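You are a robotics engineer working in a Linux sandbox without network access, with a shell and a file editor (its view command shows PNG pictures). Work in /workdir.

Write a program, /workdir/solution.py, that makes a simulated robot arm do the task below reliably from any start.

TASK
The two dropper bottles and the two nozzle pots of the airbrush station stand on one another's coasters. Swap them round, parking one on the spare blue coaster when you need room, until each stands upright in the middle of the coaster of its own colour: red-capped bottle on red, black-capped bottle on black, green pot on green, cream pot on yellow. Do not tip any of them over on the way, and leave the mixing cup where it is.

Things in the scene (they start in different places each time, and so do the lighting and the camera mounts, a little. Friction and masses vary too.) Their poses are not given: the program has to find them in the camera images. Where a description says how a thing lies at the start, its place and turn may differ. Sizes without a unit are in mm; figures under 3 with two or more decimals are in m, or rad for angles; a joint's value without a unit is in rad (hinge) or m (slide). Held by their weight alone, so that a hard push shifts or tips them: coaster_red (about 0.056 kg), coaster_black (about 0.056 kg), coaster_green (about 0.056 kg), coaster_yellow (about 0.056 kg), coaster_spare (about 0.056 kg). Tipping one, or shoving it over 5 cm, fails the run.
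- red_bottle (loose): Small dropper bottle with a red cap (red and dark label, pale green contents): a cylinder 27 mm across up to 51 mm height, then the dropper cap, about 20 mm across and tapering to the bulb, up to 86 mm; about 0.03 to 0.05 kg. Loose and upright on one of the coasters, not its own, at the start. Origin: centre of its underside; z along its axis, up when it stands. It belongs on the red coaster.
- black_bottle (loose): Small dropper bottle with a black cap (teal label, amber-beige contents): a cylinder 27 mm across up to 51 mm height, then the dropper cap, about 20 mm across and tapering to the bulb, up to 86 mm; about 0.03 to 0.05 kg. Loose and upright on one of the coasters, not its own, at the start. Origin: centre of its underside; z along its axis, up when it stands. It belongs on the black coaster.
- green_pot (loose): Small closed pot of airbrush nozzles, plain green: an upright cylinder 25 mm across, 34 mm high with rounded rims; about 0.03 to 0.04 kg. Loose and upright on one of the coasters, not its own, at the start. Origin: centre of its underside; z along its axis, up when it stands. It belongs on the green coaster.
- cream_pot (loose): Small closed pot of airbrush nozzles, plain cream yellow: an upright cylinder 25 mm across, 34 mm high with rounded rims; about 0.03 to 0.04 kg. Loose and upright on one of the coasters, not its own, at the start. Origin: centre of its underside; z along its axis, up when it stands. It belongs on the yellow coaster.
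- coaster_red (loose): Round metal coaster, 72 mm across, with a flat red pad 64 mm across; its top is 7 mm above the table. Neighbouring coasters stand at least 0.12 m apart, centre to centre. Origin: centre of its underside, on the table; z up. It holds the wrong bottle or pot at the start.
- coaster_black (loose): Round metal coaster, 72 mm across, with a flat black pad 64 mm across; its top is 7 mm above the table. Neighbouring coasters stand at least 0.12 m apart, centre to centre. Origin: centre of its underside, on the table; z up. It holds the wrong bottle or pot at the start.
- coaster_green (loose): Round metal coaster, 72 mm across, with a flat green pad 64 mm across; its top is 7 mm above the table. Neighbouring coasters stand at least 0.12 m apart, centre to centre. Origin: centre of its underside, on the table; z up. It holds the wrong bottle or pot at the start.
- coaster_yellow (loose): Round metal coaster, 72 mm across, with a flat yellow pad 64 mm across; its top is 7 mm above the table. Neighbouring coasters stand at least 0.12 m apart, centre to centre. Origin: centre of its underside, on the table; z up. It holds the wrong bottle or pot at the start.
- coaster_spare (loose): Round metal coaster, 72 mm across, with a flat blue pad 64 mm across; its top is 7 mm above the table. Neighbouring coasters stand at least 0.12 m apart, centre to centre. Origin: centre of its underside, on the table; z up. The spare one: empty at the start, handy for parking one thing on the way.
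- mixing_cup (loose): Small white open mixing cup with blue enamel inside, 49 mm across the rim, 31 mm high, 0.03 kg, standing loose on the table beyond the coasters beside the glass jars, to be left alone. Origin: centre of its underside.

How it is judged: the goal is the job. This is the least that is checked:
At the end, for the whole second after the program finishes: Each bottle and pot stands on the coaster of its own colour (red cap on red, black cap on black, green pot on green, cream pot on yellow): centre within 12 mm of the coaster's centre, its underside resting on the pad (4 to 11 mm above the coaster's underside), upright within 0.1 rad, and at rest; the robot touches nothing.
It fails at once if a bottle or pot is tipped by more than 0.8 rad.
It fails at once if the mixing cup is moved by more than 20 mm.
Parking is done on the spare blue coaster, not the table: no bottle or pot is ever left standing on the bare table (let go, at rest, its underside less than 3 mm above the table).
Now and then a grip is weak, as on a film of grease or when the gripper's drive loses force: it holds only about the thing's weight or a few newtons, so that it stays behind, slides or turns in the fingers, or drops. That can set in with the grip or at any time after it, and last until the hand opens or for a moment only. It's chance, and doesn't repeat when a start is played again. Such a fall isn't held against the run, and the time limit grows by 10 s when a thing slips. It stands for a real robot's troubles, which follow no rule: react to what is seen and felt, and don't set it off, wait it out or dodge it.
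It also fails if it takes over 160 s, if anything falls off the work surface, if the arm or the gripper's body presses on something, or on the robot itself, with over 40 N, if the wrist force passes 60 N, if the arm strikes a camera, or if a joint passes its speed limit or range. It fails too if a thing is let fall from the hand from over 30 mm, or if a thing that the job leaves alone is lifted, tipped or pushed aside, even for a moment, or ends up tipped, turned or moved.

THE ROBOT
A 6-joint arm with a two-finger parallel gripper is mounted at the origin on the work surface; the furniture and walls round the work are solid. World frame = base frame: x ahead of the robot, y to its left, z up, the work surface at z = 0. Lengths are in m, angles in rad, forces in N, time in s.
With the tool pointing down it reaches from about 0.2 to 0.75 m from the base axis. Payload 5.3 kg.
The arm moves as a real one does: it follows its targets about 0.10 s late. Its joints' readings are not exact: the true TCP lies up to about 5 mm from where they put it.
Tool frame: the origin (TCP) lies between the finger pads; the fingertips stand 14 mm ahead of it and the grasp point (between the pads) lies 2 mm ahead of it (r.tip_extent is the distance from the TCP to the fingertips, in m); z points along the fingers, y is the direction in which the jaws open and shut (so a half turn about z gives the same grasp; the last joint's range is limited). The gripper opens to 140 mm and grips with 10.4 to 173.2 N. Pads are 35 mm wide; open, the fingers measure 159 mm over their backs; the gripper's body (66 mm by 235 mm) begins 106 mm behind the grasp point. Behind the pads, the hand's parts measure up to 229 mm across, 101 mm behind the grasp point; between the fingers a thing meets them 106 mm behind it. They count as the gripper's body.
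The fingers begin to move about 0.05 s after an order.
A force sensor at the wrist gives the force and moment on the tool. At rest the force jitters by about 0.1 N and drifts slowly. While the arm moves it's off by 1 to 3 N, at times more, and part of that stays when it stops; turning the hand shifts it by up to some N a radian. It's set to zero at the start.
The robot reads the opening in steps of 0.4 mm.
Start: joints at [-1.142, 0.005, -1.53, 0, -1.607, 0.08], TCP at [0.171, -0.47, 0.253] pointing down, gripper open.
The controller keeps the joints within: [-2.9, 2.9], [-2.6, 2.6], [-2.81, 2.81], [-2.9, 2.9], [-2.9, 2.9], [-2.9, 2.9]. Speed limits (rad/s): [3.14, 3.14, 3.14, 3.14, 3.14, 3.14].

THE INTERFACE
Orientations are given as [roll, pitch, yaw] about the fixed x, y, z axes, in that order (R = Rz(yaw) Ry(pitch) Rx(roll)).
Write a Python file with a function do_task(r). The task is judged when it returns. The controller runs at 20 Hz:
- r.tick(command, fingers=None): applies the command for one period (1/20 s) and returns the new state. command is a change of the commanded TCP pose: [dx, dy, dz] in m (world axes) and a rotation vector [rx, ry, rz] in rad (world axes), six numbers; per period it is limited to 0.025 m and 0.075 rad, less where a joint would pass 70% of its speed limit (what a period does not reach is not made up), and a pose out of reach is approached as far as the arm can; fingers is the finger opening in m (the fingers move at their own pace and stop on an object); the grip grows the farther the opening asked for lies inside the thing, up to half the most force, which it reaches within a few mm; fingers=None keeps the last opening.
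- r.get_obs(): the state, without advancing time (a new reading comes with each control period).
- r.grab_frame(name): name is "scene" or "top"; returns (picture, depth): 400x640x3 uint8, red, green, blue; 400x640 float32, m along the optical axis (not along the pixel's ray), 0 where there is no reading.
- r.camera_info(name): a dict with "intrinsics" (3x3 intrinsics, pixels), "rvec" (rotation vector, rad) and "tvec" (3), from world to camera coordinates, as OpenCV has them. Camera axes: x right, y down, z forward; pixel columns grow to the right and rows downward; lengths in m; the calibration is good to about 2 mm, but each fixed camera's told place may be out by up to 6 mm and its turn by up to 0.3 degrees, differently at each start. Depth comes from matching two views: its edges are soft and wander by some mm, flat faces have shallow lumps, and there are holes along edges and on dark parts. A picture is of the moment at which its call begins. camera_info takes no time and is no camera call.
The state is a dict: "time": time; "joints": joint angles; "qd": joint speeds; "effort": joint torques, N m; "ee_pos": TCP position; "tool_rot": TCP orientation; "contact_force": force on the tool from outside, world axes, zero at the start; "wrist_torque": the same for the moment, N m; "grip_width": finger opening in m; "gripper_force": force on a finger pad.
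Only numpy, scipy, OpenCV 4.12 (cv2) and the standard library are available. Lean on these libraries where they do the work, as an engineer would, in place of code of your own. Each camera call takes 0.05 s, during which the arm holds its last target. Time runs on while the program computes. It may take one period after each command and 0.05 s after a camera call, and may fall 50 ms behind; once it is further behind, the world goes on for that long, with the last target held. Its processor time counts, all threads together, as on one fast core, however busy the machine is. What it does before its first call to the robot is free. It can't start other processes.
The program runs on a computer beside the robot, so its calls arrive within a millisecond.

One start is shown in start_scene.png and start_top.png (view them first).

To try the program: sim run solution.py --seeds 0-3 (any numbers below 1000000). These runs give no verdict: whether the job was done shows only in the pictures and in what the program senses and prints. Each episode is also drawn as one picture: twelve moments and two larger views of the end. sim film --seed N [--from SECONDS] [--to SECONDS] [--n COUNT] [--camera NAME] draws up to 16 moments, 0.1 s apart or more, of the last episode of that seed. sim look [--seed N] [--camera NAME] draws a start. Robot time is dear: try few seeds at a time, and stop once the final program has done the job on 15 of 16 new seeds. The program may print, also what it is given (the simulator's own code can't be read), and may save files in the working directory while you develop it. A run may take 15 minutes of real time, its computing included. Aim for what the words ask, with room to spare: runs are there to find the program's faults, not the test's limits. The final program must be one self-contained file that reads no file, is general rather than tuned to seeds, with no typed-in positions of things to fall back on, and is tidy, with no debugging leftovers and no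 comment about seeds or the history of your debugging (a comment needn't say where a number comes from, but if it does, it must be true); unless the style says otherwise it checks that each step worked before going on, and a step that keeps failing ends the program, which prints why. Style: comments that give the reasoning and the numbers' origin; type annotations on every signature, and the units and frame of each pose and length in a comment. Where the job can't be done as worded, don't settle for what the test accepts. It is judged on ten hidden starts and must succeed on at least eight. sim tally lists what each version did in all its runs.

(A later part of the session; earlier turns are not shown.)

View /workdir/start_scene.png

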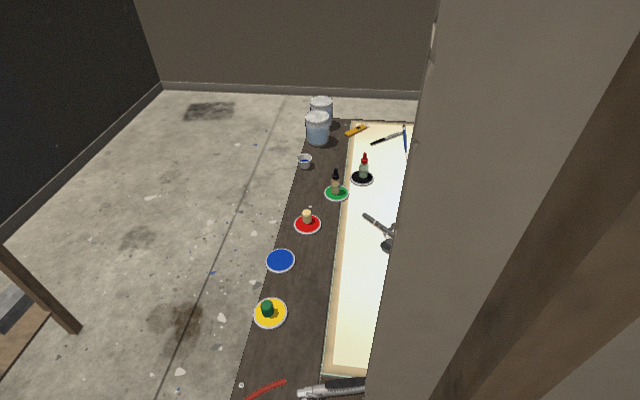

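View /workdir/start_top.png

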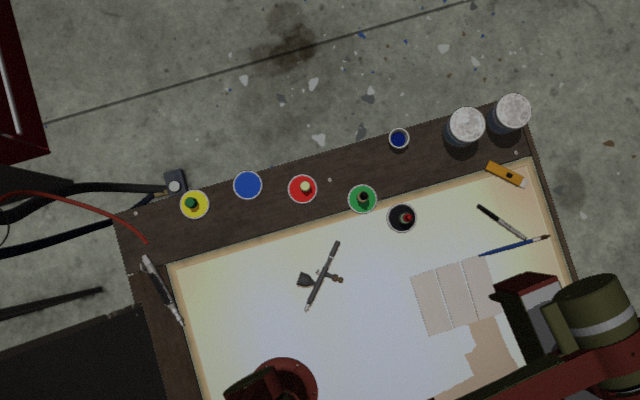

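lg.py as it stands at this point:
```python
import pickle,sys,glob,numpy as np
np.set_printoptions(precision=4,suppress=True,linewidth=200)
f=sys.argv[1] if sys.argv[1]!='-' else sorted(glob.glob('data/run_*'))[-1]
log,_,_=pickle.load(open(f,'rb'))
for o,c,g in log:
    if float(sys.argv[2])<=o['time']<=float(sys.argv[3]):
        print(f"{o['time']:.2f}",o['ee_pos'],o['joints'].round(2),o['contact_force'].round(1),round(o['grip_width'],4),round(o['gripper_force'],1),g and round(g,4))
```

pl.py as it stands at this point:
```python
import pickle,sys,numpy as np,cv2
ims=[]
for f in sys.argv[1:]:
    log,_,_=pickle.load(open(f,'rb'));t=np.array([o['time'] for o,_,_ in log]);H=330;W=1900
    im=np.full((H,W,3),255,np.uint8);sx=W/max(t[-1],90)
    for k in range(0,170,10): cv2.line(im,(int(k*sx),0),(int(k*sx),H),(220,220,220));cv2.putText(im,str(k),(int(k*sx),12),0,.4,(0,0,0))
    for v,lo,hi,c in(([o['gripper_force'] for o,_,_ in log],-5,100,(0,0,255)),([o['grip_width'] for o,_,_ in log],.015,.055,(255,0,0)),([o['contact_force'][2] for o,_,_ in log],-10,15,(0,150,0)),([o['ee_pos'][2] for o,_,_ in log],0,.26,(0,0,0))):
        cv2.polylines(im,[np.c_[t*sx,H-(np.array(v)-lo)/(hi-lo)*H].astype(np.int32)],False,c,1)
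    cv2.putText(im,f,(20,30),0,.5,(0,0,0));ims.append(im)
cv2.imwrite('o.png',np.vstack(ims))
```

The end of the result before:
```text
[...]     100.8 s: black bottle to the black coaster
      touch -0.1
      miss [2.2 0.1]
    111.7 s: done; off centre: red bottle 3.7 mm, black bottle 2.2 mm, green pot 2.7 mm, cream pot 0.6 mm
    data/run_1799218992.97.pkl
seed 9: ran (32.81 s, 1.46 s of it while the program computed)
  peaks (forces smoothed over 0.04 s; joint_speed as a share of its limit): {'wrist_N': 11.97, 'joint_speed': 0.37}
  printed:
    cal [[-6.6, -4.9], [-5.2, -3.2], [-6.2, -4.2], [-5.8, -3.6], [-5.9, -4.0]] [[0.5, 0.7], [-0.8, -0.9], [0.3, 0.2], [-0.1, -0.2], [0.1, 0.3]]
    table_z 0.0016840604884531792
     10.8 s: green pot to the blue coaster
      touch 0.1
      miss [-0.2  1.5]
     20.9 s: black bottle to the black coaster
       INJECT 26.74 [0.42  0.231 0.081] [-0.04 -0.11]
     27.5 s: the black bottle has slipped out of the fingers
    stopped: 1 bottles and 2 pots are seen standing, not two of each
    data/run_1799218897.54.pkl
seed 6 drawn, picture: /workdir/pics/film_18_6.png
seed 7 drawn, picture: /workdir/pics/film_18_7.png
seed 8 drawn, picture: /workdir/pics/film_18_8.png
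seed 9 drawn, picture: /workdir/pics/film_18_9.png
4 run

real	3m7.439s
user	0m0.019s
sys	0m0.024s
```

```bash
cd /workdir; python3 lg.py data/run_1799218931.20.pkl 16.55 17.2; echo; python3 lg.py data/run_1799218931.20.pkl 50.8 51.6; echo;  python3 lg.py data/run_1799218897.54.pkl 26.7 27.5; sim film --seed 6 --from 50.7 --to 51.8 --n 12 --camera scene;  sim film --seed 9 --from 26.6 --to 27.7 --n 12 --camera scene; python3 - <<'E'
import pickle,cv2,numpy as np
A=[]
for f in('1799218931.20','1799218986.41','1799218897.54'):
    fr=pickle.load(open(f'data/run_{f}.pkl','rb'))[1]
    A.append(np.hstack([cv2.resize(fr[0][2][0][130:280,160:460],None,fx=3,fy=3,interpolation=cv2.INTER_CUBIC),cv2.resize(fr[-1][2][0][140:365,210:435],None,fx=2,fy=2,interpolation=cv2.INTER_CUBIC)]))
cv2.imwrite('o.png',np.vstack(A)[...,::-1])
E
```

View /workdir/o.png

```text
16.58 [ 0.4573 -0.1644  0.0793] [-0.26  0.03 -1.86  0.   -1.25  1.64] [ 0.7 -0.  -1. ] 0.0259 79.0 None
16.63 [ 0.4543 -0.1698  0.079 ] [-0.28  0.03 -1.86  0.   -1.25  1.63] [ 0.7 -1.1 -0.5] 0.0259 79.0 None
16.68 [ 0.4515 -0.1752  0.0788] [-0.29  0.03 -1.86  0.   -1.25  1.61] [ 0.2 -0.4 -0.7] 0.0259 79.0 0.0274
16.73 [ 0.4489 -0.1807  0.0787] [-0.3   0.03 -1.86  0.   -1.25  1.6 ] [ 0.5 -0.5 -0.9] 0.0271 0.8 None
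16.78 [ 0.4465 -0.1862  0.0786] [-0.31  0.03 -1.86  0.   -1.25  1.59] [ 0.4 -0.4 -0.6] 0.0271 0.0 0.024
16.83 [ 0.4442 -0.1917  0.0786] [-0.32  0.03 -1.86  0.   -1.25  1.58] [ 0.8 -0.  -0.1] 0.0255 18.2 None
16.88 [ 0.4418 -0.1971  0.0786] [-0.34  0.03 -1.86  0.   -1.25  1.56] [ 0.3  0.2 -0.1] 0.0248 24.9 None
16.93 [ 0.4396 -0.2026  0.0785] [-0.35  0.03 -1.86 -0.   -1.25  1.55] [-0.8 -0.3 -0.1] 0.0248 26.3 None
16.98 [ 0.4386 -0.2081  0.0785] [-0.36  0.03 -1.86 -0.   -1.25  1.54] [-1.  -1.2 -0.6] 0.0248 26.6 None
17.03 [ 0.4387 -0.213   0.0787] [-0.37  0.04 -1.85 -0.   -1.25  1.53] [-0.2 -2.1 -0.6] 0.0248 26.7 None
17.08 [ 0.4393 -0.2169  0.0789] [-0.38  0.04 -1.85 -0.   -1.25  1.52] [-0.1 -1.2  0. ] 0.0248 26.8 None
17.13 [ 0.4399 -0.2198  0.0789] [-0.38  0.04 -1.84 -0.   -1.25  1.52] [ 0.2 -0.9 -0.3] 0.0248 26.8 None
17.18 [ 0.4405 -0.2217  0.0789] [-0.38  0.05 -1.84 -0.   -1.25  1.52] [ 0.1 -1.  -0.3] 0.0248 26.8 None

50.84 [ 0.411  -0.0171  0.0612] [ 0.06 -0.15 -2.06 -0.   -1.22  1.66] [ 0.1 -0.2 -0.6] 0.0236 69.0 None
50.89 [ 0.4107 -0.0231  0.0613] [ 0.04 -0.15 -2.06 -0.   -1.22  1.64] [-0.1 -0.3 -0.5] 0.0236 69.0 0.0254
50.94 [ 0.4103 -0.0291  0.0613] [ 0.03 -0.15 -2.06 -0.   -1.22  1.63] [-0.2 -0.1  0. ] 0.0248 1.7 None
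50.99 [ 0.4099 -0.0351  0.0613] [ 0.01 -0.15 -2.06 -0.   -1.22  1.61] [ 0.2  0.1 -0.4] 0.0252 0.0 0.022
51.04 [ 0.4093 -0.041   0.0613] [-0.   -0.15 -2.06 -0.   -1.22  1.6 ] [0.5 0.2 0.2] 0.0232 0.0 None
51.09 [ 0.4086 -0.047   0.0611] [-0.02 -0.14 -2.06 -0.   -1.22  1.58] [-0.4  0.5  0. ] 0.0224 0.0 None
51.14 [ 0.4085 -0.0527  0.061 ] [-0.03 -0.14 -2.06 -0.   -1.22  1.57] [-0.1 -2.3 -0.4] 0.0221 0.0 0.05
51.19 [ 0.4086 -0.056   0.0611] [-0.04 -0.14 -2.06 -0.   -1.22  1.56] [ 0.2 -1.7 -0.4] 0.0286 0.0 0.05
51.24 [ 0.409  -0.0573  0.0612] [-0.04 -0.14 -2.06 -0.   -1.22  1.56] [ 0.5 -0.8 -0.5] 0.0402 0.0 0.05
51.29 [ 0.4093 -0.0577  0.0612] [-0.04 -0.14 -2.06 -0.   -1.22  1.56] [ 0.1 -0.4 -0.3] 0.0464 0.0 0.05
51.34 [ 0.4096 -0.0577  0.0613] [-0.04 -0.14 -2.06 -0.   -1.22  1.56] [ 0.1  0.1 -0.1] 0.0488 0.0 0.05
51.39 [ 0.4098 -0.0577  0.0613] [-0.04 -0.14 -2.06 -0.   -1.22  1.56] [ 0.2  0.1 -0.1] 0.0495 0.0 None
51.44 [ 0.41   -0.0577  0.0613] [-0.04 -0.14 -2.06 -0.   -1.22  1.56] [0.1 0.2 0. ] 0.0499 0.0 None
51.49 [ 0.4101 -0.0577  0.0612] [-0.04 -0.14 -2.06 -0.   -1.22  1.56] [ 0.1  0.2 -0.1] 0.0499 0.0 None
51.54 [ 0.4102 -0.0577  0.0612] [-0.04 -0.14 -2.06 -0.   -1.22  1.56] [ 0.   0.2 -0.2] 0.0499 0.0 None
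51.59 [ 0.4103 -0.0577  0.0612] [-0.04 -0.14 -2.06 -0.   -1.22  1.56] [ 0.1  0.2 -0.2] 0.0499 0.0 None

26.74 [0.4203 0.2313 0.0811] [ 0.59  0.01 -1.88 -0.   -1.25  2.18] [-0.1  1.  -1.7] 0.0259 79.1 None
26.79 [0.4173 0.2264 0.0806] [ 0.58 -0.   -1.89 -0.   -1.25  2.18] [-0.9 -0.6 -1.4] 0.0259 79.1 0.0274
26.84 [0.4145 0.2206 0.0801] [ 0.57 -0.01 -1.9  -0.   -1.25  2.17] [-0.6  0.6 -0.9] 0.0271 0.7 None
26.89 [0.4124 0.2145 0.0797] [ 0.57 -0.03 -1.91 -0.   -1.25  2.16] [0.1 0.4 0.2] 0.0271 0.0 0.024
26.94 [0.411  0.2083 0.0793] [ 0.56 -0.04 -1.92 -0.   -1.25  2.15] [-0.9 -0.3  0.3] 0.0252 0.0 None
26.99 [0.4103 0.202  0.0791] [ 0.55 -0.04 -1.93 -0.   -1.25  2.14] [-0.8 -0.1 -0. ] 0.0244 0.0 None
27.04 [0.4097 0.1957 0.079 ] [ 0.53 -0.05 -1.94 -0.   -1.25  2.13] [ 0.2 -3.2 -0.2] 0.024 0.0 0.05
27.09 [0.4093 0.1919 0.0788] [ 0.53 -0.05 -1.94 -0.   -1.25  2.13] [-0.  -2.4 -0.3] 0.0306 0.0 0.05
27.14 [0.4093 0.1904 0.0787] [ 0.52 -0.06 -1.95 -0.   -1.25  2.13] [-0.  -1.1 -0.3] 0.0418 0.0 0.05
27.19 [0.4093 0.1899 0.0786] [ 0.52 -0.06 -1.95 -0.   -1.25  2.12] [-0.1 -0.5 -0.3] 0.0472 0.0 0.05
27.24 [0.4093 0.1898 0.0786] [ 0.52 -0.06 -1.95 -0.   -1.25  2.12] [-0.3 -0.2 -0.2] 0.0491 0.0 None
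27.29 [0.4093 0.1898 0.0786] [ 0.52 -0.06 -1.95 -0.   -1.25  2.12] [-0.3 -0.3 -0.1] 0.0495 0.0 None
27.34 [0.4093 0.1898 0.0786] [ 0.52 -0.06 -1.95 -0.   -1.25  2.12] [-0.4 -0.2 -0.2] 0.0499 0.0 None
27.39 [0.4093 0.1898 0.0786] [ 0.52 -0.06 -1.95 -0.   -1.25  2.12] [-0.4 -0.2 -0.2] 0.0499 0.0 None
27.44 [0.4093 0.1898 0.0786] [ 0.52 -0.06 -1.95 -0.   -1.25  2.12] [-0.3 -0.2 -0.1] 0.0499 0.0 None
27.49 [0.4093 0.1898 0.0786] [ 0.52 -0.06 -1.95 -0.   -1.25  2.12] [-0.3 -0.2 -0. ] 0.0499 0.0 None
picture: /workdir/pics/part_0_6.png
picture: /workdir/pics/part_1_9.png
```

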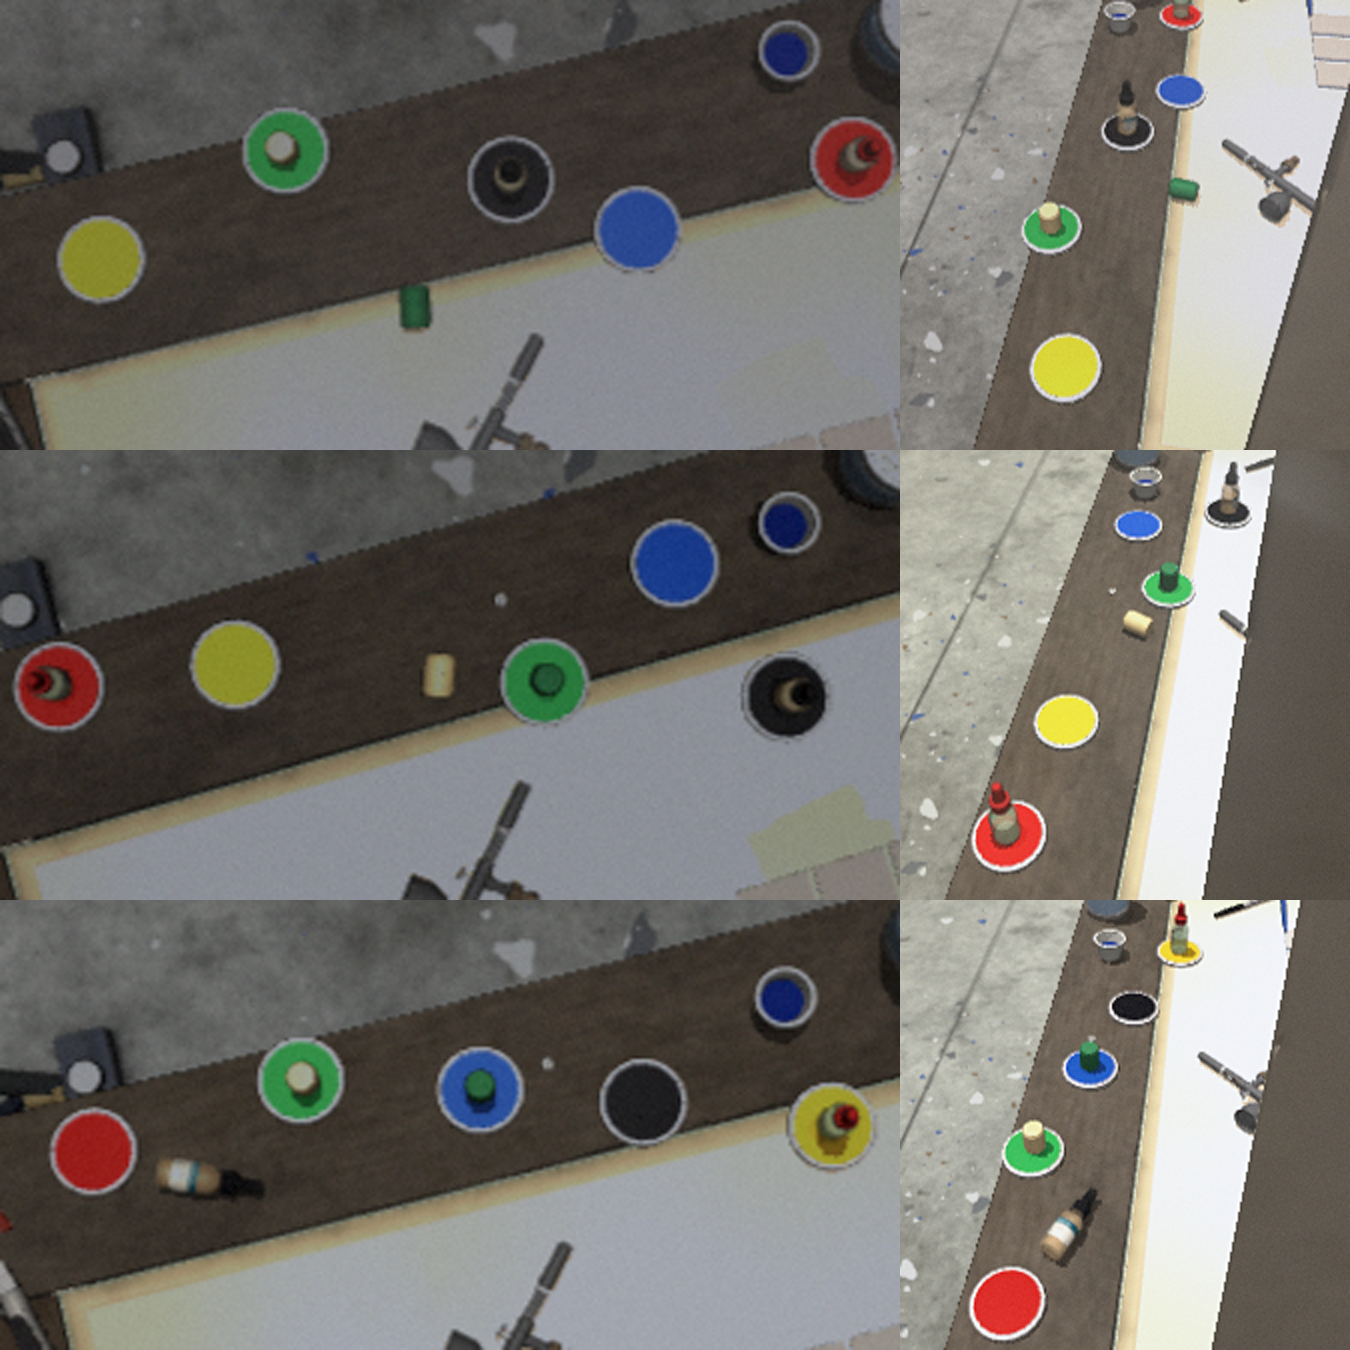

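View /workdir/pics/part_0_6.png

```bash
cd /workdir; python3 lg.py data/run_1799218986.41.pkl 40.3 41.3; python3 pl.py data/run_*
```

View /workdir/o.png

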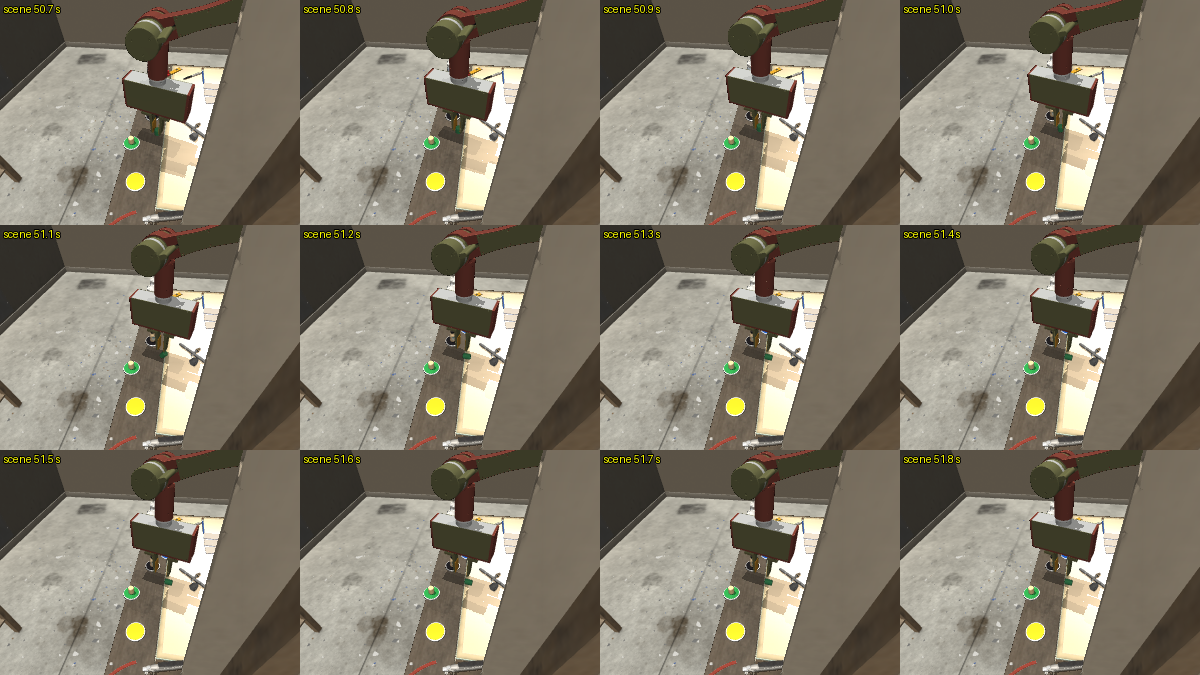

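```text
40.34 [ 0.5271 -0.2695  0.0615] [-0.4   0.3  -1.58  0.   -1.25  0.8 ] [-0.1 -0.1  0.1] 0.0325 0.0 0.0287
40.39 [ 0.5271 -0.2695  0.0615] [-0.4   0.3  -1.58  0.   -1.25  0.8 ] [-0.3 -0.1  0.2] 0.0302 0.1 0.0264
40.44 [ 0.5271 -0.2695  0.0615] [-0.4   0.3  -1.58  0.   -1.25  0.8 ] [-0.3 -0.2  0. ] 0.0275 0.0 0.024
40.49 [ 0.5271 -0.2695  0.0615] [-0.4   0.3  -1.58  0.   -1.25  0.8 ] [-0.4 -0.1  0.3] 0.0259 68.0 None
40.54 [ 0.5271 -0.2695  0.0615] [-0.4   0.3  -1.58  0.   -1.25  0.8 ] [-0.4 -0.1  0.1] 0.0259 78.4 None
40.59 [ 0.5271 -0.2695  0.0615] [-0.4   0.3  -1.58  0.   -1.25  0.8 ] [-0.3  0.   0.2] 0.0259 79.1 None
40.64 [ 0.5271 -0.2695  0.0615] [-0.4   0.3  -1.58  0.   -1.25  0.8 ] [-0.4 -0.1  0.3] 0.0259 64.9 None
40.69 [ 0.5271 -0.2695  0.0615] [-0.4   0.3  -1.58  0.   -1.25  0.8 ] [-0.1  0.  -0.2] 0.0267 19.6 None
40.74 [ 0.5271 -0.2695  0.0615] [-0.4   0.3  -1.58  0.   -1.25  0.8 ] [-0.2  0.1  0. ] 0.0267 16.5 None
40.79 [ 0.5271 -0.2695  0.0615] [-0.4   0.3  -1.58  0.   -1.25  0.8 ] [-0.1  0.  -0.1] 0.0267 16.1 0.027
40.84 [ 0.5271 -0.2695  0.0615] [-0.4   0.3  -1.58  0.   -1.25  0.8 ] [-0.1  0.  -0.1] 0.0271 2.1 0.029
40.89 [ 0.5271 -0.2695  0.0615] [-0.4   0.3  -1.58  0.   -1.25  0.8 ] [-0.2  0.   0. ] 0.0283 0.0 0.031
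40.94 [ 0.5271 -0.2695  0.0615] [-0.4   0.3  -1.58  0.   -1.25  0.8 ] [-0.3 -0.1 -0. ] 0.0302 0.0 0.05
40.99 [ 0.5271 -0.2695  0.0615] [-0.4   0.3  -1.58  0.   -1.25  0.8 ] [-0.2 -0.   0.1] 0.0372 0.0 0.05
41.04 [ 0.5271 -0.2695  0.0615] [-0.4   0.3  -1.58  0.   -1.25  0.8 ] [-0.1 -0.   0. ] 0.0453 0.0 0.05
41.09 [ 0.5271 -0.2695  0.0615] [-0.4   0.3  -1.58  0.   -1.25  0.8 ] [-0.3 -0.1  0.1] 0.0484 0.0 0.05
41.14 [ 0.5271 -0.2695  0.0615] [-0.4   0.3  -1.58  0.   -1.25  0.8 ] [-0.2 -0.   0.1] 0.0495 0.0 None
41.19 [ 0.5271 -0.2695  0.0615] [-0.4   0.3  -1.58  0.   -1.25  0.8 ] [-0.1 -0.2  0.1] 0.0499 0.0 None
41.24 [ 0.5271 -0.2695  0.0615] [-0.4   0.3  -1.58  0.   -1.25  0.8 ] [-0.1 -0.1  0.1] 0.0499 0.0 0.05
41.29 [ 0.5271 -0.2695  0.0615] [-0.4   0.3  -1.58  0.   -1.25  0.8 ] [-0.2 -0.   0.1] 0.0499 0.0 0.0476
```

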